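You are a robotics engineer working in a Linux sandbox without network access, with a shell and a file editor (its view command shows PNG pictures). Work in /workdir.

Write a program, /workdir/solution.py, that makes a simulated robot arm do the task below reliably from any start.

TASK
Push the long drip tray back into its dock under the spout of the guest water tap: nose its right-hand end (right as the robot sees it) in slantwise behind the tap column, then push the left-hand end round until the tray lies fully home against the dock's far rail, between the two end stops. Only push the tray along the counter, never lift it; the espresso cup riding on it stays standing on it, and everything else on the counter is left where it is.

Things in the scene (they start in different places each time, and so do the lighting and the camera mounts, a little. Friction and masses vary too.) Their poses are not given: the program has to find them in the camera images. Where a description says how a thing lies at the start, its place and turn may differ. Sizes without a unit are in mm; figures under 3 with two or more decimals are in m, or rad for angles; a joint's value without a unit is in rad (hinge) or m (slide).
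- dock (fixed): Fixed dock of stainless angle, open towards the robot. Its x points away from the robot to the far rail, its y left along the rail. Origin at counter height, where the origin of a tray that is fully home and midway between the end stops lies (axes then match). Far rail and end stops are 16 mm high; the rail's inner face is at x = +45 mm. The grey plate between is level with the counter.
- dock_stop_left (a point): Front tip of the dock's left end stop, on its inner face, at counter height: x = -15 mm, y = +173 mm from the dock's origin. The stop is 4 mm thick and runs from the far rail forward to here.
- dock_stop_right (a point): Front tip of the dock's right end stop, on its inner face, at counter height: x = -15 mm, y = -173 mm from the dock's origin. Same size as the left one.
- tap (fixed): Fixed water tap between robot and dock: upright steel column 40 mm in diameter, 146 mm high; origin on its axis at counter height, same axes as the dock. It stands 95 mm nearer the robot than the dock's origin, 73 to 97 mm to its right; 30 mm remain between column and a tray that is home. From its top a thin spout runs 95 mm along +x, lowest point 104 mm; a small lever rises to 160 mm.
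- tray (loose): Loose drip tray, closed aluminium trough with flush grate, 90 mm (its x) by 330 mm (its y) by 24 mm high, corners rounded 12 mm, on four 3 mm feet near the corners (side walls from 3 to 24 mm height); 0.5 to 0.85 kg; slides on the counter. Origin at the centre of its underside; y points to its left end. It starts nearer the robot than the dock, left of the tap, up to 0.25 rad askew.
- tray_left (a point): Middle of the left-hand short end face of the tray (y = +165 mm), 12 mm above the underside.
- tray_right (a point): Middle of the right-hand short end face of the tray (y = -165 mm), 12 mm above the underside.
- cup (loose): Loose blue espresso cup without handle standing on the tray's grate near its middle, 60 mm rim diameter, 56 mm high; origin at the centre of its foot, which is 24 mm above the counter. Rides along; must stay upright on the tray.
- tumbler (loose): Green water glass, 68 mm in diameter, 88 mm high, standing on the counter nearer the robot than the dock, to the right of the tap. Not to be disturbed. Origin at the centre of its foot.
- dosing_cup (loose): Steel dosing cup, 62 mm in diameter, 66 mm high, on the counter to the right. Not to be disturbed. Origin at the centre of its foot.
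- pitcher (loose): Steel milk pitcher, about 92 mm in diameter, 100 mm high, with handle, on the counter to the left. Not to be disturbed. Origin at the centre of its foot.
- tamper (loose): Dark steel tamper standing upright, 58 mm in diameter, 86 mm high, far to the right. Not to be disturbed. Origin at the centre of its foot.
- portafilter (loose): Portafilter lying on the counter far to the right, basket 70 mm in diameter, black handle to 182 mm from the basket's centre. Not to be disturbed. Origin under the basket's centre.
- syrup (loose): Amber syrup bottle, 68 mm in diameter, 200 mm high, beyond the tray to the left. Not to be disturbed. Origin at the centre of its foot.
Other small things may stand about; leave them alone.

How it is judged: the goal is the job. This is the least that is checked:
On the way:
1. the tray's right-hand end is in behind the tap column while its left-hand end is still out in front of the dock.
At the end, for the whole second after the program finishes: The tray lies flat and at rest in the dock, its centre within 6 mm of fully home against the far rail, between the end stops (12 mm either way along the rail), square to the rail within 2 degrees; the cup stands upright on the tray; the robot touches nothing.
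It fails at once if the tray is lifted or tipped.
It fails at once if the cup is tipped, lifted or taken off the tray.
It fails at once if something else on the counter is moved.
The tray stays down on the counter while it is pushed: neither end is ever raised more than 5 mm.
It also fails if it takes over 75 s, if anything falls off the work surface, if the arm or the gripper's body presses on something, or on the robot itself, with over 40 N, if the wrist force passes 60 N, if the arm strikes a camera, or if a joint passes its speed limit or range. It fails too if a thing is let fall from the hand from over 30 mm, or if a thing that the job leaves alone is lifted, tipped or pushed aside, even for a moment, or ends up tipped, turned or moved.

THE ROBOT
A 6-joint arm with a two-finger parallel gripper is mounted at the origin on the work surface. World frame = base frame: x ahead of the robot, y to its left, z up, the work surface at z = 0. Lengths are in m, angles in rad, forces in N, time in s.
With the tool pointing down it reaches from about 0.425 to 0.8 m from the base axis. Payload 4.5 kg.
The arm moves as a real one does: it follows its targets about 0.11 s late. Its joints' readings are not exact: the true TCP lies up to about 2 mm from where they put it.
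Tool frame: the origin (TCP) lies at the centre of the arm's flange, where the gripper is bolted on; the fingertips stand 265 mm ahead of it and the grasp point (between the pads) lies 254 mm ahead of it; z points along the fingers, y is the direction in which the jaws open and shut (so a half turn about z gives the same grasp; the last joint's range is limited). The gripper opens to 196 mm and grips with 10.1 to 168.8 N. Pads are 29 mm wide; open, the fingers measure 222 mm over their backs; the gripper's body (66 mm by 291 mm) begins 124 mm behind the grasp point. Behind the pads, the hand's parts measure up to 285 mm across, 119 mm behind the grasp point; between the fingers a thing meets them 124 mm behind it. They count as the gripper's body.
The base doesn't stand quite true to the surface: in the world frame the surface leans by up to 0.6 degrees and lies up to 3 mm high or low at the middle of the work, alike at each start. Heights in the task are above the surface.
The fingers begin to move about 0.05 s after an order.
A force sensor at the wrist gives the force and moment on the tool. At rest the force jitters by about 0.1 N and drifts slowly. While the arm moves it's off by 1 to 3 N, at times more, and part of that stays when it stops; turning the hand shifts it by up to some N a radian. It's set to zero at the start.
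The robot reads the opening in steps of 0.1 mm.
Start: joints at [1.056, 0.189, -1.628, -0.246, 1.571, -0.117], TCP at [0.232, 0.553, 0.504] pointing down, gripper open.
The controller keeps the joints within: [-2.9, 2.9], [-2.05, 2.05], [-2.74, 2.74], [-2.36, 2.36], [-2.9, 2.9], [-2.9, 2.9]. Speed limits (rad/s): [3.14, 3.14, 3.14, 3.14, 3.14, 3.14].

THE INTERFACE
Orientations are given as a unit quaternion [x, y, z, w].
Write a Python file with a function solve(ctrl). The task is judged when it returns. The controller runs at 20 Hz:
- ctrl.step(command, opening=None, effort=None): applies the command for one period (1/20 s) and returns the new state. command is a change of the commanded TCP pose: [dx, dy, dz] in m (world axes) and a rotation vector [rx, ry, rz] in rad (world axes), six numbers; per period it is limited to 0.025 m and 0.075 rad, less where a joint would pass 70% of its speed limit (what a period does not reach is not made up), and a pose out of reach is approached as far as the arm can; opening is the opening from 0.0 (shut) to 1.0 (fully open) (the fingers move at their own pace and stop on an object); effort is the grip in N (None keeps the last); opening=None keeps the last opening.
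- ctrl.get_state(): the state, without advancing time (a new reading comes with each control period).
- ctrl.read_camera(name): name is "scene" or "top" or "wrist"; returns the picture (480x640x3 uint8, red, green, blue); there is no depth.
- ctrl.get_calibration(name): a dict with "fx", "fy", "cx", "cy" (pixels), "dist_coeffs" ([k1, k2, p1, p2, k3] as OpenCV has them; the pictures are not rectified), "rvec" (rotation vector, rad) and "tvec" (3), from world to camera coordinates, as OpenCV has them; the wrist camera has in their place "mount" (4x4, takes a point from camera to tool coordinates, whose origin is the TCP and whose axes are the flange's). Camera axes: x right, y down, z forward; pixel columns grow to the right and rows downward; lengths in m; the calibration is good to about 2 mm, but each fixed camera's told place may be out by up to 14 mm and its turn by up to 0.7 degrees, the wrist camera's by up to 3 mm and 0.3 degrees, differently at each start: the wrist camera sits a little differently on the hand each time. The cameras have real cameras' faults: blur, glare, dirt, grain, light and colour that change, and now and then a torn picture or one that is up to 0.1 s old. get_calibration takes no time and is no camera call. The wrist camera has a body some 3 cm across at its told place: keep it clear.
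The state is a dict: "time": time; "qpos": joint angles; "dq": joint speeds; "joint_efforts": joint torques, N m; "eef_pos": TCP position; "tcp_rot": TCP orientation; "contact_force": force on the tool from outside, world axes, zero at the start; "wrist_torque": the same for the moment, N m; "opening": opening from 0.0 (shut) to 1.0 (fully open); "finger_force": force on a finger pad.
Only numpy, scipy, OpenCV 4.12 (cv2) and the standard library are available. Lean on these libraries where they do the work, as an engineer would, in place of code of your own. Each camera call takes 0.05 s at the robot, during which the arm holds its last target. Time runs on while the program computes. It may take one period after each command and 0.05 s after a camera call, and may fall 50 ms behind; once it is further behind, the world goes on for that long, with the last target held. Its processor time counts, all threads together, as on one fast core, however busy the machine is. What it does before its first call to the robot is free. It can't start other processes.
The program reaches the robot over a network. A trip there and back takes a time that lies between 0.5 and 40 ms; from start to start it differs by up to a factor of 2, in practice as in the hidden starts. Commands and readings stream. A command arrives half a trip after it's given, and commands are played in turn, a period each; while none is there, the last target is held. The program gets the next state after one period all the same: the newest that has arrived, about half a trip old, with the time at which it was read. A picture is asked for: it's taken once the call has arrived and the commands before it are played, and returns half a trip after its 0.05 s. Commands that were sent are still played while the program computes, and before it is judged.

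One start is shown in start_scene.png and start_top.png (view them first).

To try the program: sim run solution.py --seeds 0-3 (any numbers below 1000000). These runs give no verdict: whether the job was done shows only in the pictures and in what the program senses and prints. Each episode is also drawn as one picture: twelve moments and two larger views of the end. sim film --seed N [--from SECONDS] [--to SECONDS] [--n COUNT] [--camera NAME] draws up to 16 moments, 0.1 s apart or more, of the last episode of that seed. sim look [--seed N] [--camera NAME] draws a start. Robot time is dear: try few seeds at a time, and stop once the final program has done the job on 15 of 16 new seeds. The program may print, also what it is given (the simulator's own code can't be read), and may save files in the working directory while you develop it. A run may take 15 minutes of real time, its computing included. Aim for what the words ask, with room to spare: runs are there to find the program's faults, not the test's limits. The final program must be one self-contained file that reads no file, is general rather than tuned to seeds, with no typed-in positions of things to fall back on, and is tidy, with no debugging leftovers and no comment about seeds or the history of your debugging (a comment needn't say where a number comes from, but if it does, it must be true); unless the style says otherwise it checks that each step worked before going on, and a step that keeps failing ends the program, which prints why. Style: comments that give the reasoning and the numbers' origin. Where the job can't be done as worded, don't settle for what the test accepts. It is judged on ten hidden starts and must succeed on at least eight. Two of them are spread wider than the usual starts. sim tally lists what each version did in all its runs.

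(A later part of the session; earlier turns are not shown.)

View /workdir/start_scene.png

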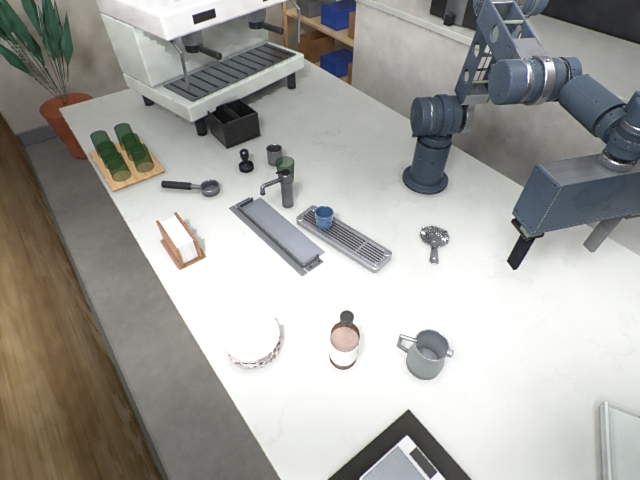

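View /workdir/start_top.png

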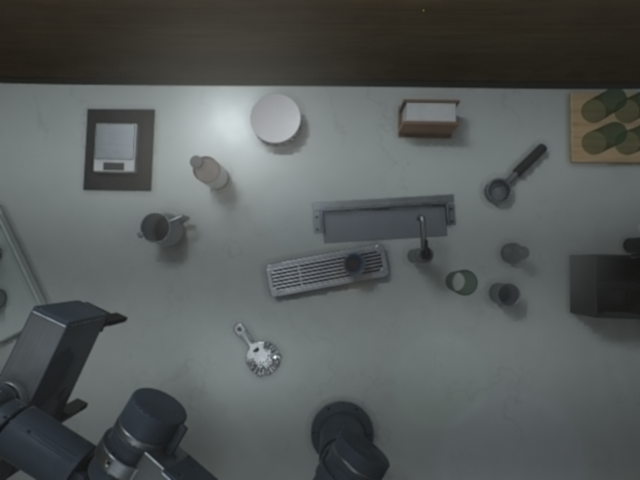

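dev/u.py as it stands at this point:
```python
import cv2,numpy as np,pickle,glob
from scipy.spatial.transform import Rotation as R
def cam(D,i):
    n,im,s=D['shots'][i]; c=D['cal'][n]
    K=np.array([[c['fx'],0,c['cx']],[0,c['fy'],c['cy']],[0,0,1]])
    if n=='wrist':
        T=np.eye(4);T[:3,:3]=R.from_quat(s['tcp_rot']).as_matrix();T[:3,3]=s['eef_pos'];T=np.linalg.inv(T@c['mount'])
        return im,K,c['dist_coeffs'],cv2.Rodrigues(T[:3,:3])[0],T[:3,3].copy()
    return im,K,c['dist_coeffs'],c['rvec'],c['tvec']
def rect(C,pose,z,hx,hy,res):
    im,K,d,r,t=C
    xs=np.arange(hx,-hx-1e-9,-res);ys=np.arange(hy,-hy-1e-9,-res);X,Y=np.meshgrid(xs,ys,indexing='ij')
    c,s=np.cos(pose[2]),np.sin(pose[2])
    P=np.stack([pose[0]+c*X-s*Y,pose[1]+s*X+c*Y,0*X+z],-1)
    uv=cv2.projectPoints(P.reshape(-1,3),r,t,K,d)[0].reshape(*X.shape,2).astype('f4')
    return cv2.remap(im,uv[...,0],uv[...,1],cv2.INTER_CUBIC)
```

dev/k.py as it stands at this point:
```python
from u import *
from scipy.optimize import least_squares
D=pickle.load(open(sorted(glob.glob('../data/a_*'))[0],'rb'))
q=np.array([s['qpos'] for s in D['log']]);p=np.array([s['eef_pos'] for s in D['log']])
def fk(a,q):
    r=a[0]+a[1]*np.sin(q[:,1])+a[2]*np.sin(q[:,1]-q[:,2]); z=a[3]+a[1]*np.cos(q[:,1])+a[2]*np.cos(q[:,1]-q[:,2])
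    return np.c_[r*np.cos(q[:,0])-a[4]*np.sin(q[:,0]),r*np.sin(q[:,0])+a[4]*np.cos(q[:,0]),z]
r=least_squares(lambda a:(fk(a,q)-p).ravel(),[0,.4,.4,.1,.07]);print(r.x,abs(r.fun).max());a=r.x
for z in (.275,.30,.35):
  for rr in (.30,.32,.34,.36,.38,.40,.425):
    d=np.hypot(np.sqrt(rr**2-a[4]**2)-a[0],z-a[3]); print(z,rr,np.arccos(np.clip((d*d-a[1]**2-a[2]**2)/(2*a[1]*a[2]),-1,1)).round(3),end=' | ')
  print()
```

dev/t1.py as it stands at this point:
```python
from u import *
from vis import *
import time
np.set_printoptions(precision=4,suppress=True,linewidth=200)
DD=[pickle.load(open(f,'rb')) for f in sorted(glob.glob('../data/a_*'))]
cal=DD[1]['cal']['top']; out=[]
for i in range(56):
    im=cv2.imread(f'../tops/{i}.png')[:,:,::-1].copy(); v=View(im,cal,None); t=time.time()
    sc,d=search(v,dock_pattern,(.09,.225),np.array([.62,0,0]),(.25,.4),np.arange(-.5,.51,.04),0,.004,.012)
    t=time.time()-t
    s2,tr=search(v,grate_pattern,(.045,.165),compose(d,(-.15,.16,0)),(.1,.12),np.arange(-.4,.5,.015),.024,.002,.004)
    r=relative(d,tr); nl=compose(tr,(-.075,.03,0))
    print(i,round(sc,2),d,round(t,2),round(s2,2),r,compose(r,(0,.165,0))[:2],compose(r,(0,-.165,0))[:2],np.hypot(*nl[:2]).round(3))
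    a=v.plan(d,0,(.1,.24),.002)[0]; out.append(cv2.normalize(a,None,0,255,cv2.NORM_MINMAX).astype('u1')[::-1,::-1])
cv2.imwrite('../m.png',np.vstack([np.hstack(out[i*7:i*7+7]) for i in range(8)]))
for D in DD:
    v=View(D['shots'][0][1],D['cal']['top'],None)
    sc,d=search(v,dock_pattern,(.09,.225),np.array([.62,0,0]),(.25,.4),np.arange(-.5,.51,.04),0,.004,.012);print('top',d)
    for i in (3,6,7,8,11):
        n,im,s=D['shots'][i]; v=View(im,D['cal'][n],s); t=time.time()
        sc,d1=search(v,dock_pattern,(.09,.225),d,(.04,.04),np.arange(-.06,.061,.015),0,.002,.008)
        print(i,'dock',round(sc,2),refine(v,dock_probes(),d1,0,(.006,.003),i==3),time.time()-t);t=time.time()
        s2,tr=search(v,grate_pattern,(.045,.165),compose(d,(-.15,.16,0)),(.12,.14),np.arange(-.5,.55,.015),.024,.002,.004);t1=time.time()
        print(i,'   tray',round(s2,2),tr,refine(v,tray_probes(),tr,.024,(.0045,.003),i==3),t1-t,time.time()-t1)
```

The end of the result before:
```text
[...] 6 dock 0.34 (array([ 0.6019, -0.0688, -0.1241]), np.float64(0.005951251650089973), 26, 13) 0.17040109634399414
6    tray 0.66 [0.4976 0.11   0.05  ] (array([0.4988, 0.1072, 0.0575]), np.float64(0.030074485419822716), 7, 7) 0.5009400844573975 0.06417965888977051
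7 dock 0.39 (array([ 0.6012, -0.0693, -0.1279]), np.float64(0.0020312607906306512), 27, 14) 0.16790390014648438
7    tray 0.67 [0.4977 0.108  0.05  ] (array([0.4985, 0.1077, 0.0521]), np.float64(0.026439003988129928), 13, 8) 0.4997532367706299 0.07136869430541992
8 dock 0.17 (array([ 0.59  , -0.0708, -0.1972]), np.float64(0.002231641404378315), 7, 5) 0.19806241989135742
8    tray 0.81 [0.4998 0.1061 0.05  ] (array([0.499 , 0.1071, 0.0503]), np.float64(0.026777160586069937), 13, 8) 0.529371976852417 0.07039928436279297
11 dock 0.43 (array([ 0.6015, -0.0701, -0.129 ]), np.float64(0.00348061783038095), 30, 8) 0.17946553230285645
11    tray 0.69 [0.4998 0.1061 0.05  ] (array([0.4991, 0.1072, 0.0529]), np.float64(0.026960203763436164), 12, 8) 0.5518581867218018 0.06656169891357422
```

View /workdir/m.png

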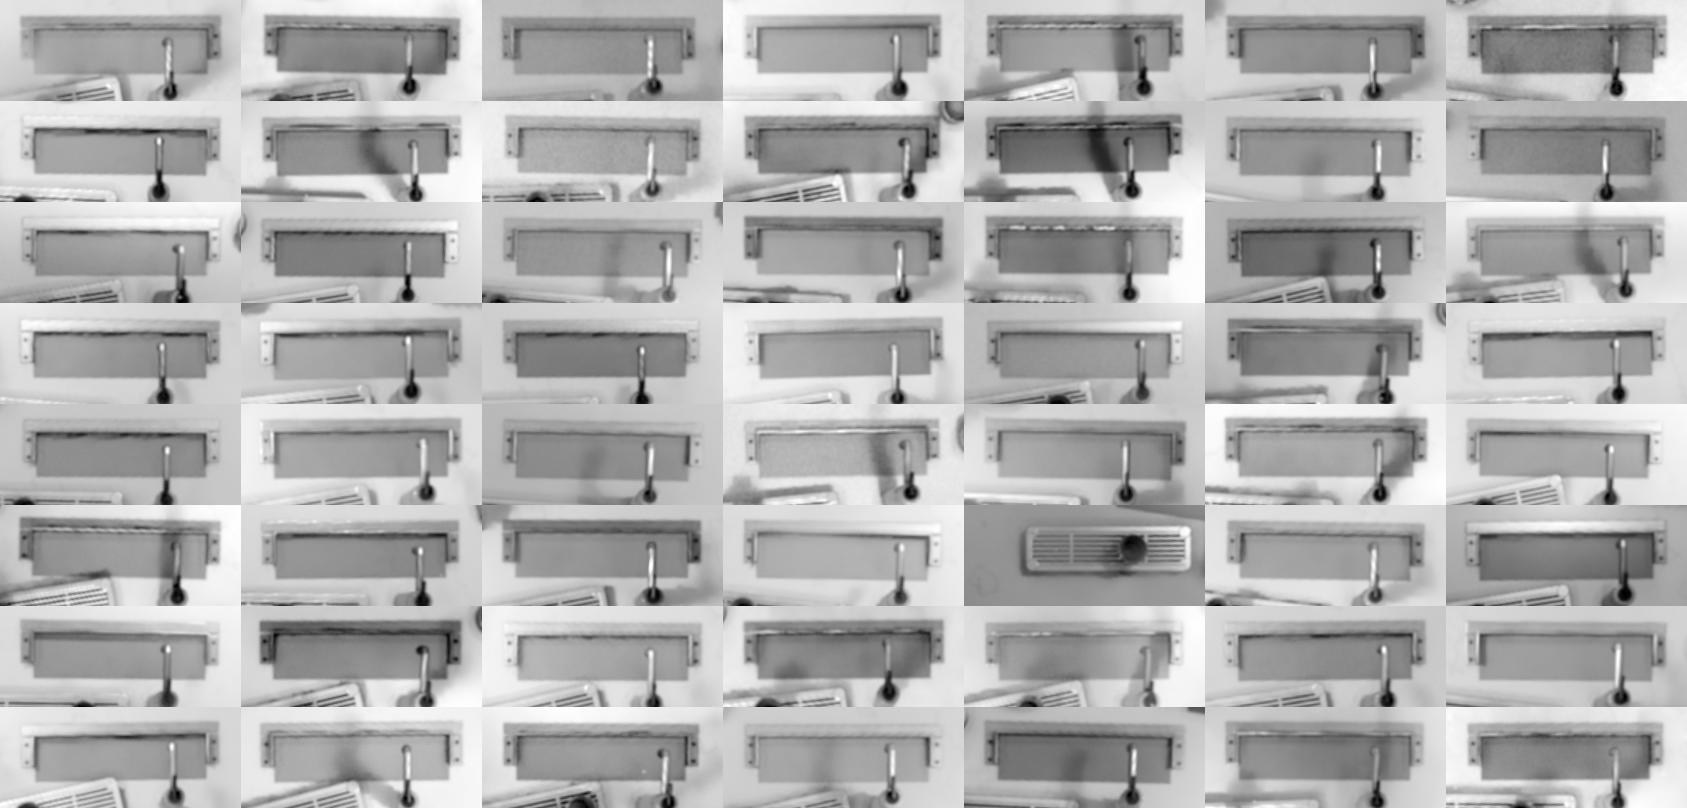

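```bash
cd /workdir; cat > solution.py <<'E'
"""Push the drip tray into its dock behind the tap column.

The tray is never gripped; the fingers only push on its side walls, in three strokes:

  aim    both fingers, spread, on the near side: turn the tray until its right-hand end (the
         nose) points into the gap between tap column and far rail;
  slide  shut fingers on the left-hand end: drive the nose in behind the column, along the
         rail, to just short of the right end stop;
  swing  shut fingers on the near side: bring the left-hand end round until the rail is felt.

The top camera tells roughly where tray and dock are. The wrist camera then measures both, so
its mounting error mostly cancels in the one thing that matters: the tray's pose in the dock.
The tray is measured anew after each stroke, and that decides which stroke comes next.

A pose is (x, y, turn) in m and rad. A hand pose is that of the point midway between the
fingertips, with x towards the wrist camera and y along the jaws.
"""
import cv2
import numpy as np
from scipy.optimize import least_squares
from scipy.spatial.transform import Rotation

# ---- Sizes given in the task ----
TRAY_HX, TRAY_HY, TRAY_TOP, TRAY_CORNER = 0.045, 0.165, 0.024, 0.012
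RAIL_X, STOP_Y, STOP_TIP_X = 0.045, 0.173, -0.015
# The column may stand 73 to 97 mm to the right. The leftmost place is the worst for both tray
# and hand, so planning for that one saves measuring it.
COLUMN, COLUMN_R = np.array([-0.095, -0.073]), 0.020
FINGER_LENGTH, MAX_OPENING = 0.265, 0.196
FINGER_HX, FINGER_THICK = 0.029 / 2, (0.222 - 0.196) / 2
PERIOD = 0.05

# ---- Sizes read off rectified wrist pictures ----
SLOT_X = np.array([-0.025, -0.015, -0.005, 0.005, 0.015, 0.025])  # the grate's dark slots
SLOT_PITCH, SLOT_WIDTH, SLOT_END = 0.010, 0.004, 0.153
CROSSBAR_Y, CROSSBAR_WIDTH = 0.075, 0.006
PLATE_X = -0.045                   # front edge of the dock's grey plate
FLANGE_X, FLANGE_Y = 0.071, 0.199  # outer edges of the dock's flat flanges
BODY_ROW = 276                     # from here down the wrist picture shows the gripper's body

# ---- Heights of the fingertips above the counter ----
PUSH_Z = 0.009    # overlaps the wall (3 to 24 mm) well, and clears the counter despite 5 mm error
HOVER_Z = 0.125   # above cup (80 mm) and pitcher (100 mm); used only well left of the tap
SURVEY_Z = 0.235  # above everything, the syrup bottle (200 mm) included

# ---- Pushing ----
STANDOFF = 0.008     # fingers go down this far from the wall: camera 3 + 1 mm, arm 2 mm, and spare
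PUSH_SPEED = 0.03    # slow enough for the tray to stop with the finger, and for the cup to stand
CREEP_SPEED = 0.005  # where something solid may be met: 0.2 s of lag then costs only 1 mm
JAM_FORCE = 20.0     # sliding 1 kg takes under 6 N, and the sensor errs by up to 3 N
SEAT_FORCE = 14.0    # enough to lever the nose home too, should the left end touch the rail first
MIN_RADIUS = 0.385   # low down, the elbow meets its limit with the flange 0.37 m from the base
PIVOT_Y = -0.150     # pushed near one end, the tray turns about the feet at the other
ATTEMPTS = 3
TIME_LIMIT = 75.0


class Failure(Exception):
    """The job cannot go on; the message says why."""


# ======================================== Plane geometry ========================================

def rot(turn):
    return np.array([[np.cos(turn), -np.sin(turn)], [np.sin(turn), np.cos(turn)]])


def compose(frame, pose):
    """A pose given in `frame`, expressed in the frame's parent."""
    return np.r_[frame[:2] + rot(frame[2]) @ np.asarray(pose[:2]), frame[2] + pose[2]]


def relative(frame, pose):
    """The inverse of compose: `pose` as seen from `frame`."""
    return np.r_[rot(-frame[2]) @ (np.asarray(pose[:2]) - frame[:2]), pose[2] - frame[2]]


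def on_axis(tray, y):
    """Place of the point `y` along the tray's long axis."""
    return compose(tray, (0, y, 0))[:2]


def column_gap(tray):
    """Room between the tray (pose in the dock) and the tap column."""
    centre = np.abs(relative(tray, (*COLUMN, 0))[:2])
    outside = np.maximum(centre - [TRAY_HX - TRAY_CORNER, TRAY_HY - TRAY_CORNER], 0)
    return np.linalg.norm(outside) - TRAY_CORNER - COLUMN_R


def describe(tray):
    return f"x {1e3 * tray[0]:.1f} mm, y {1e3 * tray[1]:.1f} mm, {np.degrees(tray[2]):.1f} deg"


# ============================================ Vision ============================================

class View:
    """One picture, with the geometry to redraw any level plane in it as seen from above."""

    def __init__(self, picture, cal, state):
        K = np.array([[cal["fx"], 0, cal["cx"]], [0, cal["fy"], cal["cy"]], [0, 0, 1]])
        grey = cv2.cvtColor(picture, cv2.COLOR_RGB2GRAY).astype(np.float32)
        if np.any(cal["dist_coeffs"]):
            grey = cv2.undistort(grey, K, np.asarray(cal["dist_coeffs"]))
        # In log brightness an edge is as strong in dim light as in bright; the offset keeps
        # grain in the blacks from being magnified.
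        self.image = np.log(grey + 8.0)
        self.seen = np.ones(grey.shape, np.uint8)
        if "mount" in cal:
            tool = np.eye(4)
            tool[:3, :3] = Rotation.from_quat(state["tcp_rot"]).as_matrix()
            tool[:3, 3] = state["eef_pos"]
            to_camera = np.linalg.inv(tool @ np.asarray(cal["mount"]))[:3]
            self.seen[BODY_ROW:] = 0
        else:
            turn = Rotation.from_rotvec(np.ravel(cal["rvec"])).as_matrix()
            to_camera = np.c_[turn, np.ravel(cal["tvec"])]
        self.projection = K @ to_camera
        self.eye = -to_camera[:, :3].T @ to_camera[:, 3]

    def plan(self, frame, z, half_size, res):
        """The plane at height z around `frame` (rows along x, columns along y), and its mask."""
        n = np.round(np.asarray(half_size) / res).astype(int)
        axes = rot(frame[2]) * res
        to_world = np.vstack([np.c_[axes[:, ::-1], frame[:2] - axes @ n], [0, 0, z], [0, 0, 1]])
        warp, size = self.projection @ to_world, (2 * n[1] + 1, 2 * n[0] + 1)
        image = cv2.warpPerspective(self.image, warp, size, borderMode=cv2.BORDER_REPLICATE,
                                    flags=cv2.INTER_LINEAR | cv2.WARP_INVERSE_MAP)
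        seen = cv2.warpPerspective(self.seen, warp, size,
                                   flags=cv2.INTER_NEAREST | cv2.WARP_INVERSE_MAP)
        return image, seen


def grate_pattern(x, y):
    """The tray is known by its slots: its outline is as pale as the counter."""
    slots = (np.abs(x[..., None] - SLOT_X).min(-1) < SLOT_WIDTH / 2) & (np.abs(y) < SLOT_END)
    return -1.0 * (slots & (np.abs(np.abs(y) - CROSSBAR_Y) > CROSSBAR_WIDTH / 2))


def dock_pattern(flange_shade):
    """The plate is always darker than the counter; the steel flanges are dark or glaring."""
    def pattern(x, y):
        plate = (x > PLATE_X) & (x < RAIL_X) & (np.abs(y) < STOP_Y)
        flange = (x > STOP_TIP_X) & (x < FLANGE_X) & (np.abs(y) < FLANGE_Y)
        return np.where(plate, -1.0, flange_shade * flange)
    return pattern


def search(view, pattern, half_size, grain, res, z, guess, reach, turns):
    """Best (score, pose) of a drawn pattern within `reach` and `turns` of the guessed pose."""
    def detail(image):
        # Keep detail of about `grain` and even out its contrast, which removes shadow and glare.
        image = cv2.GaussianBlur(image, (0, 0), 0.7)
        image = image - cv2.GaussianBlur(image, (0, 0), grain / res)
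        return image / np.sqrt(cv2.GaussianBlur(image ** 2, (0, 0), 2 * grain / res) + 0.03 ** 2)

    n = np.round(np.asarray(half_size) / res).astype(int)
    # Drawn four times finer and shrunk, so that the slots do not alias.
    x, y = np.meshgrid(*[(np.arange(8 * k + 4) - 4 * k - 1.5) * res / 4 for k in n], indexing="ij")
    template = detail(cv2.resize(pattern(x, y).astype(np.float32), (2 * n[1] + 1, 2 * n[0] + 1),
                                 interpolation=cv2.INTER_AREA))
    found = []
    for turn in turns:
        frame = compose(guess, (0, 0, turn))
        image, seen = view.plan(frame, z, np.add(half_size, reach), res)
        score = cv2.matchTemplate(detail(image) * seen, template, cv2.TM_CCORR)
        _, peak, _, (col, row) = cv2.minMaxLoc(score)
        offset = (np.array([row, col]) - (np.array(score.shape) - 1) / 2) * res
        found.append((peak / (template ** 2).sum(), compose(frame, (*offset, 0))))
    return max(found, key=lambda match: match[0])


def search_tray(view, counter, guess, reach, max_turn):
    # A step of 0.02 rad leaves the slots' ends at most 1.5 mm off, well under their pitch.
    return search(view, grate_pattern, (TRAY_HX, TRAY_HY), 0.004, 0.002, counter + TRAY_TOP,
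                  guess, reach, np.arange(-max_turn, max_turn + 0.01, 0.02))


def search_dock(view, res, guess, reach, max_turn):
    turns = np.arange(-max_turn, max_turn + 0.01, 0.02)
    return max((search(view, dock_pattern(shade), (0.09, 0.225), 4 * res, res, 0.0, guess, reach,
                       turns) for shade in (-0.6, 0.3)), key=lambda match: match[0])


# For the fine fit, a probe is (axis, place on that axis, lines across it to average over, filter,
# whether either sign will do). It finds how far along the axis its feature lies from the model's.
FINE_RES = 0.0005


def profile_filter(shape, half_length):
    n = round(half_length / FINE_RES)
    taps = shape(np.arange(-n, n + 1) * FINE_RES)
    taps -= taps.mean()
    return 2 * taps / np.abs(taps).sum()  # scaled so that it answers with the contrast


def bell(u, width):
    return np.exp(-0.5 * (u / width) ** 2)


EDGE = profile_filter(lambda u: u * bell(u, 0.0012), 0.004)  # dark to light
BAR = profile_filter(lambda u: bell(u, 0.0025) - 0.5 * bell(u, 0.005), 0.009)
SLOTS = profile_filter(lambda u: np.cos(2 * np.pi * u / SLOT_PITCH), 3 * SLOT_PITCH)


def tray_probes():
    strip = np.linspace(-0.008, 0.008, 17)
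    stations = np.r_[-0.135:-0.09:3j, -0.06:0.06:7j, 0.09:0.135:3j]  # clear of the crossbars
    probes = [(0, 0.0, y + strip, SLOTS, False) for y in stations]
    for pair in SLOT_X[1:5].reshape(2, 2):  # the outer slots end early, at the corner posts
        lines = (pair[:, None] + [-FINE_RES, 0, FINE_RES]).ravel()
        for side in (-1, 1):
            probes += [(1, side * SLOT_END, lines, side * EDGE, False),
                       (1, side * CROSSBAR_Y, lines, BAR, False)]
    return probes


def dock_probes():
    """Only edges at counter height are used: the rail's top would shift with the viewpoint."""
    strip = np.linspace(-0.004, 0.004, 9)
    probes = [(0, PLATE_X, y + strip, -EDGE, False) for y in np.linspace(-0.16, 0.16, 17)]
    probes += [(0, FLANGE_X, y + strip, EDGE, True) for y in np.linspace(-0.185, 0.185, 13)]
    for side in (-1, 1):
        probes += [(1, side * STOP_Y, x + strip / 2, side * EDGE, False)
                   for x in (-0.039, -0.033, -0.027)]
        probes += [(1, side * FLANGE_Y, x + strip, EDGE, True) for x in (-0.005, 0.012, 0.03, 0.06)]
    return probes


def read_probes(view, probes, pose, z, reach):
    """Linear equations A @ (dx, dy, turn, growth) = b, one for each probe that finds its mark."""
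    half_size = np.array([0.09, 0.22])
    middle = np.round(half_size / FINE_RES).astype(int)
    image, seen = view.plan(pose, z, half_size, FINE_RES)
    rows, shifts = [], []
    for axis, place, lines, taps, either_sign in probes:
        n = len(taps) // 2 + round(reach / FINE_RES)
        along = middle[axis] + round(place / FINE_RES) + np.arange(-n, n + 1)
        across = middle[1 - axis] + np.round(lines / FINE_RES).astype(int)
        patch = np.ix_(along, across) if axis == 0 else np.ix_(across, along)
        answer = np.correlate(image[patch].mean(1 - axis), taps, "valid")
        if either_sign:
            answer = np.abs(answer)
        i = answer.argmax()
        if not seen[patch].all() or answer[i] < 0.04 or i in (0, len(answer) - 1):
            continue  # out of the picture, hidden, or too faint to tell from grain
        before, peak, after = answer[i - 1:i + 2]
        fraction = 0.5 * (before - after) / (before - 2 * peak + after)
        shifts.append((i - len(answer) // 2 + fraction) * FINE_RES)
        rows.append([1, 0, -lines.mean(), place] if axis == 0 else [0, 1, lines.mean(), place])
    return np.reshape(rows, (-1, 4)), np.array(shifts)


def refine(view, probes, pose, expected_z, needed):
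    """Fine (pose, height) of a thing, or None unless `needed` (x, y) probes agree on it.

    The thing's apparent size gives its height, so neither the counter's nor the camera's height
    error turns into an error of place.
    """
    z = expected_z
    for reach in (0.0045, 0.003):  # under half the slots' pitch, so no slot is taken for the next
        A, b = read_probes(view, probes, pose, z, reach)
        if np.any(A[:, :2].sum(0) < needed):
            return None
        depth = view.eye[2] - z

        def errors(p):
            # A weak pull to the expected height holds the size when one end is out of sight.
            return np.r_[A @ p - b, 0.1 * (z + p[3] * depth - expected_z)]

        p = np.zeros(4)
        for loss in ("soft_l1", "cauchy"):  # cup, spout and shadows mislead some probes
            p = least_squares(errors, p, loss=loss, f_scale=0.0005, x_scale=[1, 1, 10, 10]).x
        pose = compose(pose, p[:3])
        pose[:2] = view.eye[:2] + (pose[:2] - view.eye[:2]) / (1 + p[3])
        z = view.eye[2] - depth / (1 + p[3])
    agreeing = A[np.abs(A @ p - b) < 0.0012, :2].sum(0)
    return (pose, z) if np.all(agreeing >= needed) else None


# ============================================= Arm ==============================================

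class Arm:
    """Smooth, force-guarded moves of the fingertips, given as (x, y, turn, z) in the world."""

    def __init__(self, ctrl):
        self.ctrl = ctrl
        self.state = ctrl.get_state()
        self.opening = None
        self.adopt_measured_pose()

    def measured(self):
        turn = Rotation.from_quat(self.state["tcp_rot"]).as_matrix()
        tip = self.state["eef_pos"] + FINGER_LENGTH * turn[:, 2]
        return np.array([tip[0], tip[1], np.arctan2(turn[0, 1], -turn[1, 1]), tip[2]])

    def adopt_measured_pose(self):
        """Commands are increments; at rest and free, the measured pose is their true sum."""
        self.position = np.array(self.state["eef_pos"])
        self.rotation = Rotation.from_quat(self.state["tcp_rot"])
        self.target = self.measured()

    def command(self, target):
        x, y, turn, z = target
        # The hand points straight down, except that it leans outwards, keeping both fingertips
        # level, where the flange would otherwise come too near the base.
        lean = np.clip((MIN_RADIUS - np.hypot(x, y)) / FINGER_LENGTH, 0.0, 0.2)
        rotation = Rotation.from_euler("ZYX", [turn, lean, np.pi])
        position = np.array([x, y, z]) - rotation.apply([0, 0, FINGER_LENGTH])
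        change = np.r_[position - self.position, (rotation * self.rotation.inv()).as_rotvec()]
        self.state = self.ctrl.step(change, opening=self.opening)
        self.position, self.rotation, self.target = position, rotation, np.array(target)

    def wait(self, seconds):
        for _ in range(round(seconds / PERIOD)):
            self.command(self.target)

    def force(self):
        return np.array(self.state["contact_force"])

    def follow(self, path, speed, max_force=np.inf, zero=None):
        """Go through the waypoints. Returns False if the force rose too far and cut it short."""
        zero = self.force() if zero is None else zero
        path = np.vstack([self.target, path])
        # A turn counts as the way covered by a point 0.25 m out.
        way = np.r_[0, np.cumsum(np.linalg.norm(np.diff(path, axis=0) * [1, 1, 0.25, 1], axis=1))]
        # Constant speed, smoothed by a moving average into ramps of 0.5 s (less when slow).
        ramp = int(np.clip(speed / 0.01, 2, 10))
        steps = max(int(np.ceil(way[-1] / speed / PERIOD)), 1)
        progress = np.cumsum(np.convolve(np.ones(steps) / steps, np.ones(ramp) / ramp)) * way[-1]
        for done in progress:
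            self.command([np.interp(done, way, column) for column in path.T])
            if np.linalg.norm(self.force() - zero) > max_force:
                self.command(self.measured())  # give up the lead that the target has on the arm
                return False
        return True

    def move(self, target, speed=0.25):
        """A move through free air, checked on arrival."""
        for _ in range(2):
            self.follow([target], speed)
            self.wait(0.3)
            self.adopt_measured_pose()
            if np.linalg.norm((self.target - target) * [1, 1, 0.25, 1]) < 0.003:
                return
        raise Failure(f"the arm cannot reach {np.round(target, 3)}")

    def look(self, camera):
        picture = self.ctrl.read_camera(camera)
        self.state = self.ctrl.get_state()
        return View(picture, self.ctrl.get_calibration(camera), self.state)


# ======================================= Planning strokes =======================================
# All in the dock's frame.

def is_home(tray):
    """Half the task's 6 mm and 2 degrees; the stops themselves allow only 8 mm along the rail."""
    return abs(tray[0]) < 0.003 and abs(tray[1]) < 0.010 and abs(tray[2]) < np.radians(1)


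def slide_remaining(tray):
    """How far the pivot must still go for the tray to swing in midway between the stops."""
    return on_axis(tray, PIVOT_Y)[1] - PIVOT_Y


def can_swing(tray):
    """Swinging from midway, the left corner misses its stop by 6 mm; keep half of that."""
    return slide_remaining(tray) < 0.003 and on_axis(tray, PIVOT_Y)[0] > -0.03


def can_slide(tray):
    """Carried on along its own axis, the tray's near side would pass behind the column."""
    return -relative(tray, (*COLUMN, 0))[0] > TRAY_HX + COLUMN_R


def aimed_pose(tray):
    """Where the aim stroke is to leave the tray."""
    # With the nose at x = -18 mm and the left end at -103 mm or nearer the robot, the tray lies
    # at 0.26 rad or more, and clears the column, the rail and the left stop's tip by 7 mm or more.
    # The left end goes no more than 50 mm forward, since bottle and pitcher stand beyond it.
    nose_x = -0.018
    left_x = min(on_axis(tray, TRAY_HY)[0] + 0.050, -0.103)
    turn = np.arcsin((nose_x - left_x) / (2 * TRAY_HY))
    # The fingers' friction also carries the tray to the right, as far as the column allows. That
    # draws it away from the pitcher, and the next stroke's fingers go down where it lay before.
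    for shift in np.arange(0.030, -0.001, -0.002):
        goal = np.array([(nose_x + left_x) / 2, tray[1] - shift, turn])
        if min(column_gap(pose) for pose in np.linspace(tray, goal, 20)) > 0.008:
            break
    return goal


def slid_pose():
    """Where the slide stroke is to leave the tray."""
    # With the nose on the rail, 0.22 rad lies midway between the left end catching on its stop
    # (under 0.17 rad) and the tray wedging against the column (over 0.28 rad).
    turn = 0.22
    nose_corner = np.array([TRAY_HX - TRAY_CORNER, -TRAY_HY + TRAY_CORNER])
    return np.array([RAIL_X - TRAY_CORNER - (rot(turn) @ nose_corner)[0],
                     PIVOT_Y * (1 - np.cos(turn)), turn])


# ============================================ The job ===========================================

class Job:
    def __init__(self, ctrl):
        self.arm = Arm(ctrl)
        self.dock = None    # in the world
        self.tray = None    # in the dock
        self.counter = 0.0  # the counter's height in the world

    # ---- Looking ----

    def find_roughly(self):
        for _ in range(ATTEMPTS):
            view = self.arm.look("top")
            # The window covers the arm's reach in front of it; the dock lies beyond the tray.
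            tray_score, tray = search_tray(view, 0.0, np.array([0.55, 0, 0]), (0.25, 0.42), 0.6)
            dock_score, dock = search_dock(view, 0.004, compose(tray, (0.15, -0.15, 0)),
                                           (0.09, 0.12), 0.46)
            if min(tray_score, dock_score) > 0.25:  # true matches score 0.35 to 0.8
                self.dock, self.tray = dock, relative(dock, tray)
                return
            self.arm.wait(0.3)
        raise Failure("the top camera does not show both tray and dock")

    def measure_dock(self):
        """Average two viewpoints that agree; a further one outvotes glare or a torn picture."""
        fits = []
        for viewpoint in ((-0.10, 0.0), (-0.14, 0.09), (-0.06, 0.06), (-0.13, -0.05)):
            self.arm.move(self.hand((*viewpoint, 0), SURVEY_Z))
            view = self.arm.look("wrist")
            _, guess = search_dock(view, 0.002, self.dock, (0.04, 0.04), 0.06)
            fit = refine(view, dock_probes(), guess, 0.0, needed=(12, 5))
            if fit is None:
                continue
            for other in fits:
                if np.linalg.norm(relative(other[0], fit[0]) * [1, 1, STOP_Y]) < 0.0025:
                    tray = compose(self.dock, self.tray)
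                    self.dock = (other[0] + fit[0]) / 2
                    self.tray = relative(self.dock, tray)
                    # The task bounds the counter's height: 3 mm, and 2 mm more from its lean.
                    self.counter = np.clip((other[1] + fit[1]) / 2, -0.005, 0.005)
                    return
            fits.append(fit)
        raise Failure("no two wrist pictures agree on where the dock is")

    def measure_tray(self, reach=0.035, max_turn=0.12):
        """Update the tray's pose from where the hand is. Returns whether it was seen."""
        for _ in range(ATTEMPTS):
            view = self.arm.look("wrist")
            score, guess = search_tray(view, self.counter, compose(self.dock, self.tray),
                                       (reach, reach), max_turn)
            fit = refine(view, tray_probes(), guess, self.counter + TRAY_TOP, needed=(6, 3))
            if fit is not None and score > 0.25:
                self.tray = relative(self.dock, fit[0])
                return True
            self.arm.wait(0.1)
        return False

    def check_tray(self):
        """Measure the tray from here or, if glare or the hand hides it, from further up."""
        if self.measure_tray():
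            return
        for viewpoint in ((-0.06, 0.04), (0.0, -0.04)):
            self.rise(SURVEY_Z)
            self.arm.move(self.hand((*(self.tray[:2] + viewpoint), 0), SURVEY_Z))
            if self.measure_tray(reach=0.12, max_turn=0.4):
                return
        raise Failure("the wrist camera has lost the tray")

    # ---- Moving ----

    def hand(self, pose, height):
        """The arm's target for a hand pose in the dock and a height above the counter."""
        return np.r_[compose(self.dock, pose), self.counter + height]

    def rise(self, height):
        if self.arm.target[3] < self.counter + height - 0.002:
            self.arm.move(np.r_[self.arm.target[:3], self.counter + height])

    def set_down(self, contact, away, opening):
        """Lower the fingers beside the tray, STANDOFF `away` from the `contact` hand pose."""
        beside = np.add(contact, STANDOFF * np.array([*away, 0]))
        self.arm.opening = opening / MAX_OPENING
        self.rise(HOVER_Z)
        height = self.arm.target[3] - self.counter
        self.arm.move(self.hand(compose(self.tray, beside), height))
        for _ in range(40):
            if abs(self.arm.state["opening"] - self.arm.opening) < 0.02:
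                break
            self.arm.wait(PERIOD)
        else:
            raise Failure("the fingers do not reach their opening")
        spot = compose(self.tray, beside)
        self.arm.move(self.hand(spot, TRAY_TOP + 0.015), speed=0.15)
        if not self.arm.follow([self.hand(spot, PUSH_Z)], PUSH_SPEED, max_force=8.0):
            raise Failure("the fingers met something on their way down beside the tray")
        self.arm.wait(0.2)
        return self.arm.force()

    def push(self, contact, tray_poses, speed, max_force, zero):
        """Move the hand as if it were fixed to a tray that goes through these poses."""
        path = [self.hand(compose(pose, contact), PUSH_Z) for pose in tray_poses]
        return self.arm.follow(path, speed, max_force, zero)

    def back_off(self, away):
        """Leave the wall sideways first: a finger rubbing upwards could lift the tray."""
        turn = self.dock[2] + self.tray[2]
        self.arm.move(self.arm.target + np.r_[STANDOFF * rot(turn) @ away, 0, 0], PUSH_SPEED)

    # ---- The three strokes ----

    def aim(self):
        # Two fingers either side of the tray's middle fix its turn as well as its place. The
        # hand is 30 mm left of the middle so that its body, lower than the tap, stays clear of it.
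        contact, away = (-TRAY_HX - FINGER_HX, 0.030, 0), (-1, 0)
        zero = self.set_down(contact, away, MAX_OPENING)
        goal = aimed_pose(self.tray)
        self.push(contact, np.linspace(self.tray, goal, 12), PUSH_SPEED, JAM_FORCE, zero)
        self.tray = relative(np.zeros(3), compose(relative(self.dock, self.arm.target[:3]),
                                                  relative(np.array(contact), np.zeros(3))))
        self.back_off(away)

    def slide(self):
        # The fingers take the end face by its near corner, furthest from pitcher and bottle. Off
        # centre like this they also steer the nose away from the column, on to the rail.
        contact, away = np.array([-0.022 - FINGER_HX, TRAY_HY + FINGER_THICK, 0]), (0, 1)
        zero = self.set_down(contact, away, 0.0)
        goal = slid_pose()
        # Most of the way in one go. The rest is measured with the fingers already bearing on the
        # tray, so that no error in where they touch it carries into where it stops.
        for short, speed in ((0.060, PUSH_SPEED), (0.012, PUSH_SPEED), (0.0, CREEP_SPEED)):
            remaining = slide_remaining(self.tray)
            if remaining < short + 0.002:
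                continue
            stage = self.tray + (goal - self.tray) * (1 - short / remaining)
            free = self.push(contact, [self.tray, stage], speed, JAM_FORCE, zero)
            self.arm.wait(0.3)
            self.tray = stage
            if not (self.measure_tray() and free):
                break
            contact = relative(self.tray, relative(self.dock, self.arm.target[:3]))
        self.back_off(away)

    def swing(self):
        # Pushing 80 mm left of the middle swings the left end, yet can also press the nose home.
        # Turned 0.85 rad, the hand's long body passes between the spout and the syrup bottle.
        turn = 0.85
        depth = FINGER_HX * np.cos(turn) + FINGER_THICK * np.sin(turn)
        contact, away = (-TRAY_HX - depth, 0.080, turn), (-1, 0)
        zero = self.set_down(contact, away, 0.0)
        pivot = on_axis(self.tray, PIVOT_Y)
        arc = [compose(np.r_[pivot, angle], (0, -PIVOT_Y, 0))
               for angle in np.linspace(self.tray[2], min(self.tray[2], 0.03), 8)]
        # The arc ends some 7 mm short. From there creep on, to at most 8 mm past home.
        pressed = np.array([0.008, arc[-1][1], 0.0])
        if self.push(contact, arc, PUSH_SPEED, SEAT_FORCE, zero):
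            self.push(contact, [pressed], CREEP_SPEED, SEAT_FORCE, zero)
        self.tray = np.array([0.0, arc[-1][1], 0.0])
        self.back_off(away)

    def run(self):
        self.find_roughly()
        self.measure_dock()
        self.check_tray()
        print("tray starts at", describe(self.tray))
        tries = {}
        while not is_home(self.tray):
            stroke = (self.swing if can_swing(self.tray) else
                      self.slide if can_slide(self.tray) else self.aim)
            name = stroke.__name__
            tries[name] = tries.get(name, 0) + 1
            if tries[name] > ATTEMPTS:
                raise Failure(f"the {name} stroke keeps failing; tray at {describe(self.tray)}")
            if self.arm.state["time"] > TIME_LIMIT - 10:
                raise Failure(f"no time for another stroke; tray at {describe(self.tray)}")
            stroke()
            self.rise(HOVER_Z)
            self.check_tray()
            print(f"after {name}: tray at {describe(self.tray)}")


def solve(ctrl):
    job = Job(ctrl)
    try:
        job.run()
        print("done: the tray is home")
    except Failure as failure:
        print("stopped:", failure)
        job.arm.follow([np.r_[job.arm.target[:3], job.counter + SURVEY_Z]], 0.1)
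E
cat > dev/mk.sh <<'E'
cd /workdir; cat solution.py > dev/rec.py; cat >> dev/rec.py <<'F'

_solve=solve
def solve(ctrl):
    import pickle,time
    D=dict(cal={n:ctrl.get_calibration(n) for n in ("scene","top","wrist")},shots=[],log=[],ev=[])
    class P:
        def step(s,*a,**k): r=ctrl.step(*a,**k); D['log'].append(r); return r
        def get_state(s): return ctrl.get_state()
        def get_calibration(s,n): return ctrl.get_calibration(n)
        def read_camera(s,n): im=ctrl.read_camera(n); D['shots'].append((n,im,ctrl.get_state())); return im
    np.set_printoptions(precision=4,suppress=True,linewidth=200)
    mt=Job.measure_tray; pu=Job.push; md=Job.measure_dock
    def m(s,*a,**k):
        g=s.tray.copy(); r=mt(s,*a,**k); print(f"  t={s.arm.state['time']:.1f} look",r,'exp',g,'got',s.tray,'hand',relative(s.tray,relative(s.dock,s.arm.target[:3])),'col',round(column_gap(s.tray),4)); D['ev'].append((len(D['shots'])-1,s.dock,s.tray)); return r
    def p(s,c,tp,sp,mf,z):
        n=len(D['log']); r=pu(s,c,tp,sp,mf,z); F=np.array([np.linalg.norm(l['contact_force']-z) for l in D['log'][n:]])
        print(f"  t={s.arm.state['time']:.1f} push",r,'F med/max',np.median(F).round(1),F.max().round(1),'q3',min(l['qpos'][2] for l in D['log'][n:]).round(3)); return r
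    def d(s):
        g=s.dock.copy(); md(s); print('  dock',g,s.dock,s.counter,len(D['shots']))
    Job.measure_tray=m; Job.push=p; Job.measure_dock=d
    try: _solve(P())
    finally:
        Job.measure_tray=mt; Job.push=pu; Job.measure_dock=md
        pickle.dump(D,open(f'data/r_{time.time():.1f}.pkl','wb'))
F
E
sh dev/mk.sh; cat > dev/t2.py <<'E'
import sys; sys.path.insert(0,'..')
from u import *
from solution import *
np.set_printoptions(precision=3,suppress=True,linewidth=200)
cal=pickle.load(open(sorted(glob.glob('../data/a_*'))[1],'rb'))['cal']['top']; out=[]
for i in range(56):
    im=cv2.imread(f'../tops/{i}.png')[:,:,::-1].copy(); v=View(im,cal,None)
    s1,t=search_tray(v,0,np.array([.55,0,0]),(.25,.42),.6); s2,d=search_dock(v,.004,compose(t,(.15,-.15,0)),(.09,.12),.46)
    r=relative(d,t); g=aimed_pose(r); print(i,round(s1,2),round(s2,2),d,r,g,round(r[1]-g[1],3),can_slide(g))
    res=.001; h=np.array([.2,.2]); fr=compose(d,(-.08,.36,0))
    a=cv2.cvtColor(cv2.normalize(v.plan(fr,.05,h,res)[0],None,0,255,cv2.NORM_MINMAX).astype('u1'),cv2.COLOR_GRAY2BGR)
    def box(p,hx,hy,c):
        P=[ (relative(fr,compose(d,compose(p,(sx*hx,sy*hy,0))))[:2]+h)[::-1]/res for sx,sy in((1,1),(1,-1),(-1,-1),(-1,1))]
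        cv2.polylines(a,[np.int32(P)],True,c,1)
    box(g,.045,.165,(0,255,0)); f=compose(g,(-.0365,.186,0)); box(f,.0145,.013,(0,0,255)); box(f,.033,.145,(255,0,0))
    a=cv2.resize(a[::-1,::-1].copy(),(240,240),interpolation=cv2.INTER_AREA); cv2.putText(a,str(i),(5,230),0,.6,(0,0,255),2); out.append(a)
cv2.imwrite('../m.png',np.vstack([np.hstack(out[i*8:i*8+8]) for i in range(7)]))
E
cd dev; time python3 t2.py
```

View /workdir/m.png

```text
0 0.59 0.53 [ 0.612 -0.074 -0.14 ] [-0.126  0.165  0.18 ] [-0.062  0.135  0.27 ] 0.03 True
1 0.67 0.76 [0.688 0.081 0.12 ] [-0.128  0.16   0.16 ] [-0.061  0.13   0.264] 0.03 True
2 0.67 0.58 [ 0.685 -0.132 -0.14 ] [-0.138  0.154  0.08 ] [-0.06   0.124  0.261] 0.03 True
3 0.55 0.71 [ 0.692 -0.092 -0.02 ] [-0.137  0.167  0.02 ] [-0.06   0.137  0.261] 0.03 True
4 0.55 0.53 [ 0.612 -0.153 -0.14 ] [-0.133  0.169  0.2  ] [-0.067  0.139  0.3  ] 0.03 True
5 0.7 0.68 [ 0.638  0.081 -0.06 ] [-0.139  0.147  0.12 ] [-0.063  0.117  0.278] 0.03 True
6 0.69 0.8 [ 0.692 -0.015 -0.06 ] [-0.135  0.167 -0.12 ] [-0.06   0.137  0.261] 0.03 True
7 0.72 0.56 [ 0.658  0.061 -0.12 ] [-0.123  0.169 -0.02 ] [-0.06   0.139  0.261] 0.03 True
8 0.7 0.64 [0.62  0.026 0.04 ] [-0.133  0.147 -0.06 ] [-0.06   0.117  0.261] 0.03 True
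9 0.55 0.62 [ 0.679 -0.068  0.08 ] [-0.119  0.141  0.06 ] [-0.06   0.113  0.261] 0.028 True
10 0.65 0.65 [ 0.636 -0.187 -0.14 ] [-0.122  0.157  0.18 ] [-0.06   0.127  0.261] 0.03 True
11 0.56 0.64 [ 0.597 -0.088 -0.12 ] [-0.131  0.177 -0.02 ] [-0.06   0.147  0.261] 0.03 True
12 0.65 0.63 [ 0.653  0.028 -0.1  ] [-0.136  0.172 -0.16 ] [-0.06   0.142  0.261] 0.03 True
13 0.57 0.61 [ 0.656  0.048 -0.06 ] [-0.14   0.172 -0.04 ] [-0.06   0.142  0.261] 0.03 True
14 0.61 0.56 [ 0.597 -0.164  0.06 ] [-0.124  0.164  0.16 ] [-0.06   0.134  0.261] 0.03 True
15 0.64 0.67 [ 0.648  0.065 -0.14 ] [-0.132  0.156  0.16 ] [-0.063  0.126  0.277] 0.03 True
16 0.64 0.62 [ 0.616 -0.195 -0.02 ] [-0.122  0.15  -0.08 ] [-0.06   0.12   0.261] 0.03 True
17 0.62 0.57 [ 0.628 -0.113 -0.06 ] [-0.129  0.171 -0.06 ] [-0.06   0.141  0.261] 0.03 True
18 0.6 0.78 [ 0.644  0.001 -0.14 ] [-0.128  0.16  -0.04 ] [-0.06   0.13   0.261] 0.03 True
19 0.6 0.57 [ 0.644 -0.095 -0.12 ] [-0.127  0.154  0.22 ] [-0.066  0.124  0.292] 0.03 True
20 0.69 0.56 [ 0.694 -0.012 -0.02 ] [-0.123  0.163  0.12 ] [-0.06   0.133  0.261] 0.03 True
21 0.68 0.56 [ 0.627  0.049 -0.1  ] [-0.138  0.174 -0.08 ] [-0.06   0.144  0.261] 0.03 True
22 0.69 0.42 [ 0.705 -0.076  0.02 ] [-0.128  0.146  0.1  ] [-0.06   0.116  0.261] 0.03 True
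23 0.68 0.65 [ 0.582  0.069 -0.14 ] [-0.133  0.163  0.02 ] [-0.06   0.133  0.261] 0.03 True
24 0.72 0.76 [ 0.57  -0.027 -0.04 ] [-0.137  0.168  0.14 ] [-0.064  0.138  0.284] 0.03 True
25 0.67 0.53 [ 0.693 -0.078 -0.04 ] [-0.126  0.141  0.18 ] [-0.062  0.111  0.27 ] 0.03 True
26 0.64 0.66 [ 0.605 -0.169  0.02 ] [-0.135  0.161  0.06 ] [-0.06   0.131  0.261] 0.03 True
27 0.63 0.65 [ 0.647 -0.08  -0.08 ] [-0.133  0.155  0.02 ] [-0.06   0.125  0.261] 0.03 True
28 0.65 0.61 [ 0.576  0.072 -0.14 ] [-0.119  0.157 -0.02 ] [-0.06   0.127  0.261] 0.03 True
29 0.64 0.72 [ 0.68  -0.148 -0.06 ] [-0.134  0.149  0.18 ] [-0.066  0.119  0.295] 0.03 True
30 0.6 0.56 [ 0.668 -0.032  0.04 ] [-0.14  0.16 -0.04] [-0.06   0.13   0.261] 0.03 True
31 0.69 0.5 [ 0.616 -0.14  -0.06 ] [-0.136  0.17   0.1  ] [-0.06   0.14   0.261] 0.03 True
32 0.59 0.62 [ 0.717  0.04  -0.04 ] [-0.131  0.173 -0.02 ] [-0.06   0.143  0.261] 0.03 True
33 0.66 0.64 [ 0.679 -0.038 -0.1  ] [-0.133  0.151 -0.06 ] [-0.06   0.121  0.261] 0.03 True
34 0.69 0.59 [0.596 0.006 0.   ] [-0.119  0.158  0.22 ] [-0.062  0.128  0.267] 0.03 True
35 0.65 0.6 [0.653 0.005 0.12 ] [-0.122  0.173  0.18 ] [-0.06   0.143  0.261] 0.03 True
36 0.67 0.68 [ 0.565 -0.123 -0.06 ] [-0.122  0.15  -0.   ] [-0.06   0.12   0.261] 0.03 True
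37 0.56 0.63 [0.613 0.016 0.06 ] [-0.138  0.153  0.18 ] [-0.068  0.123  0.308] 0.03 True
38 0.63 0.52 [ 0.672 -0.037  0.02 ] [-0.127  0.163 -0.12 ] [-0.06   0.133  0.261] 0.03 True
39 0.53 0.54 [ 0.662 -0.149 -0.06 ] [-0.132  0.172  0.16 ] [-0.063  0.142  0.277] 0.03 True
40 0.64 0.64 [ 0.647 -0.124 -0.12 ] [-0.134  0.164 -0.1  ] [-0.06   0.134  0.261] 0.03 True
41 0.72 0.6 [ 0.7   -0.052  0.06 ] [-0.132  0.156  0.16 ] [-0.063  0.126  0.277] 0.03 True
42 0.63 0.69 [ 0.622 -0.018  0.   ] [-0.125  0.147  0.02 ] [-0.06   0.117  0.261] 0.03 True
43 0.7 0.59 [ 0.616 -0.164  0.06 ] [-0.137  0.162  0.24 ] [-0.072  0.132  0.335] 0.03 True
44 0.59 0.58 [ 0.586 -0.048  0.12 ] [-0.136  0.162  0.26 ] [-0.073  0.132  0.34 ] 0.03 True
45 0.59 0.74 [0.696 0.045 0.06 ] [-0.131  0.155  0.12 ] [-0.06   0.125  0.261] 0.03 True
46 0.58 0.62 [ 0.61  -0.144  0.04 ] [-0.121  0.161  0.2  ] [-0.061  0.131  0.262] 0.03 True
47 0.67 0.62 [ 0.615 -0.145 -0.1  ] [-0.128  0.164  0.16 ] [-0.061  0.134  0.264] 0.03 True
48 0.63 0.65 [ 0.683 -0.146  0.02 ] [-0.131  0.175 -0.12 ] [-0.06   0.145  0.261] 0.03 True
49 0.69 0.56 [0.653 0.041 0.02 ] [-0.123  0.158  0.22 ] [-0.064  0.128  0.28 ] 0.03 True
50 0.74 0.48 [0.637 0.067 0.12 ] [-0.129  0.162  0.24 ] [-0.068  0.132  0.31 ] 0.03 True
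51 0.65 0.67 [ 0.552 -0.2   -0.1  ] [-0.123  0.158  0.22 ] [-0.064  0.128  0.28 ] 0.03 True
52 0.69 0.45 [ 0.679 -0.07  -0.14 ] [-0.139  0.15   0.22 ] [-0.072  0.12   0.331] 0.03 True
53 0.64 0.63 [0.735 0.06  0.12 ] [-0.128  0.176 -0.04 ] [-0.06   0.146  0.261] 0.03 True
54 0.62 0.72 [ 0.619 -0.001  0.02 ] [-0.136  0.172  0.04 ] [-0.06   0.142  0.261] 0.03 True
55 0.56 0.74 [ 0.569 -0.088 -0.1  ] [-0.122  0.142 -0.   ] [-0.06   0.114  0.261] 0.028 True

real	2m24.141s
user	2m0.117s
sys	0m36.225s
```

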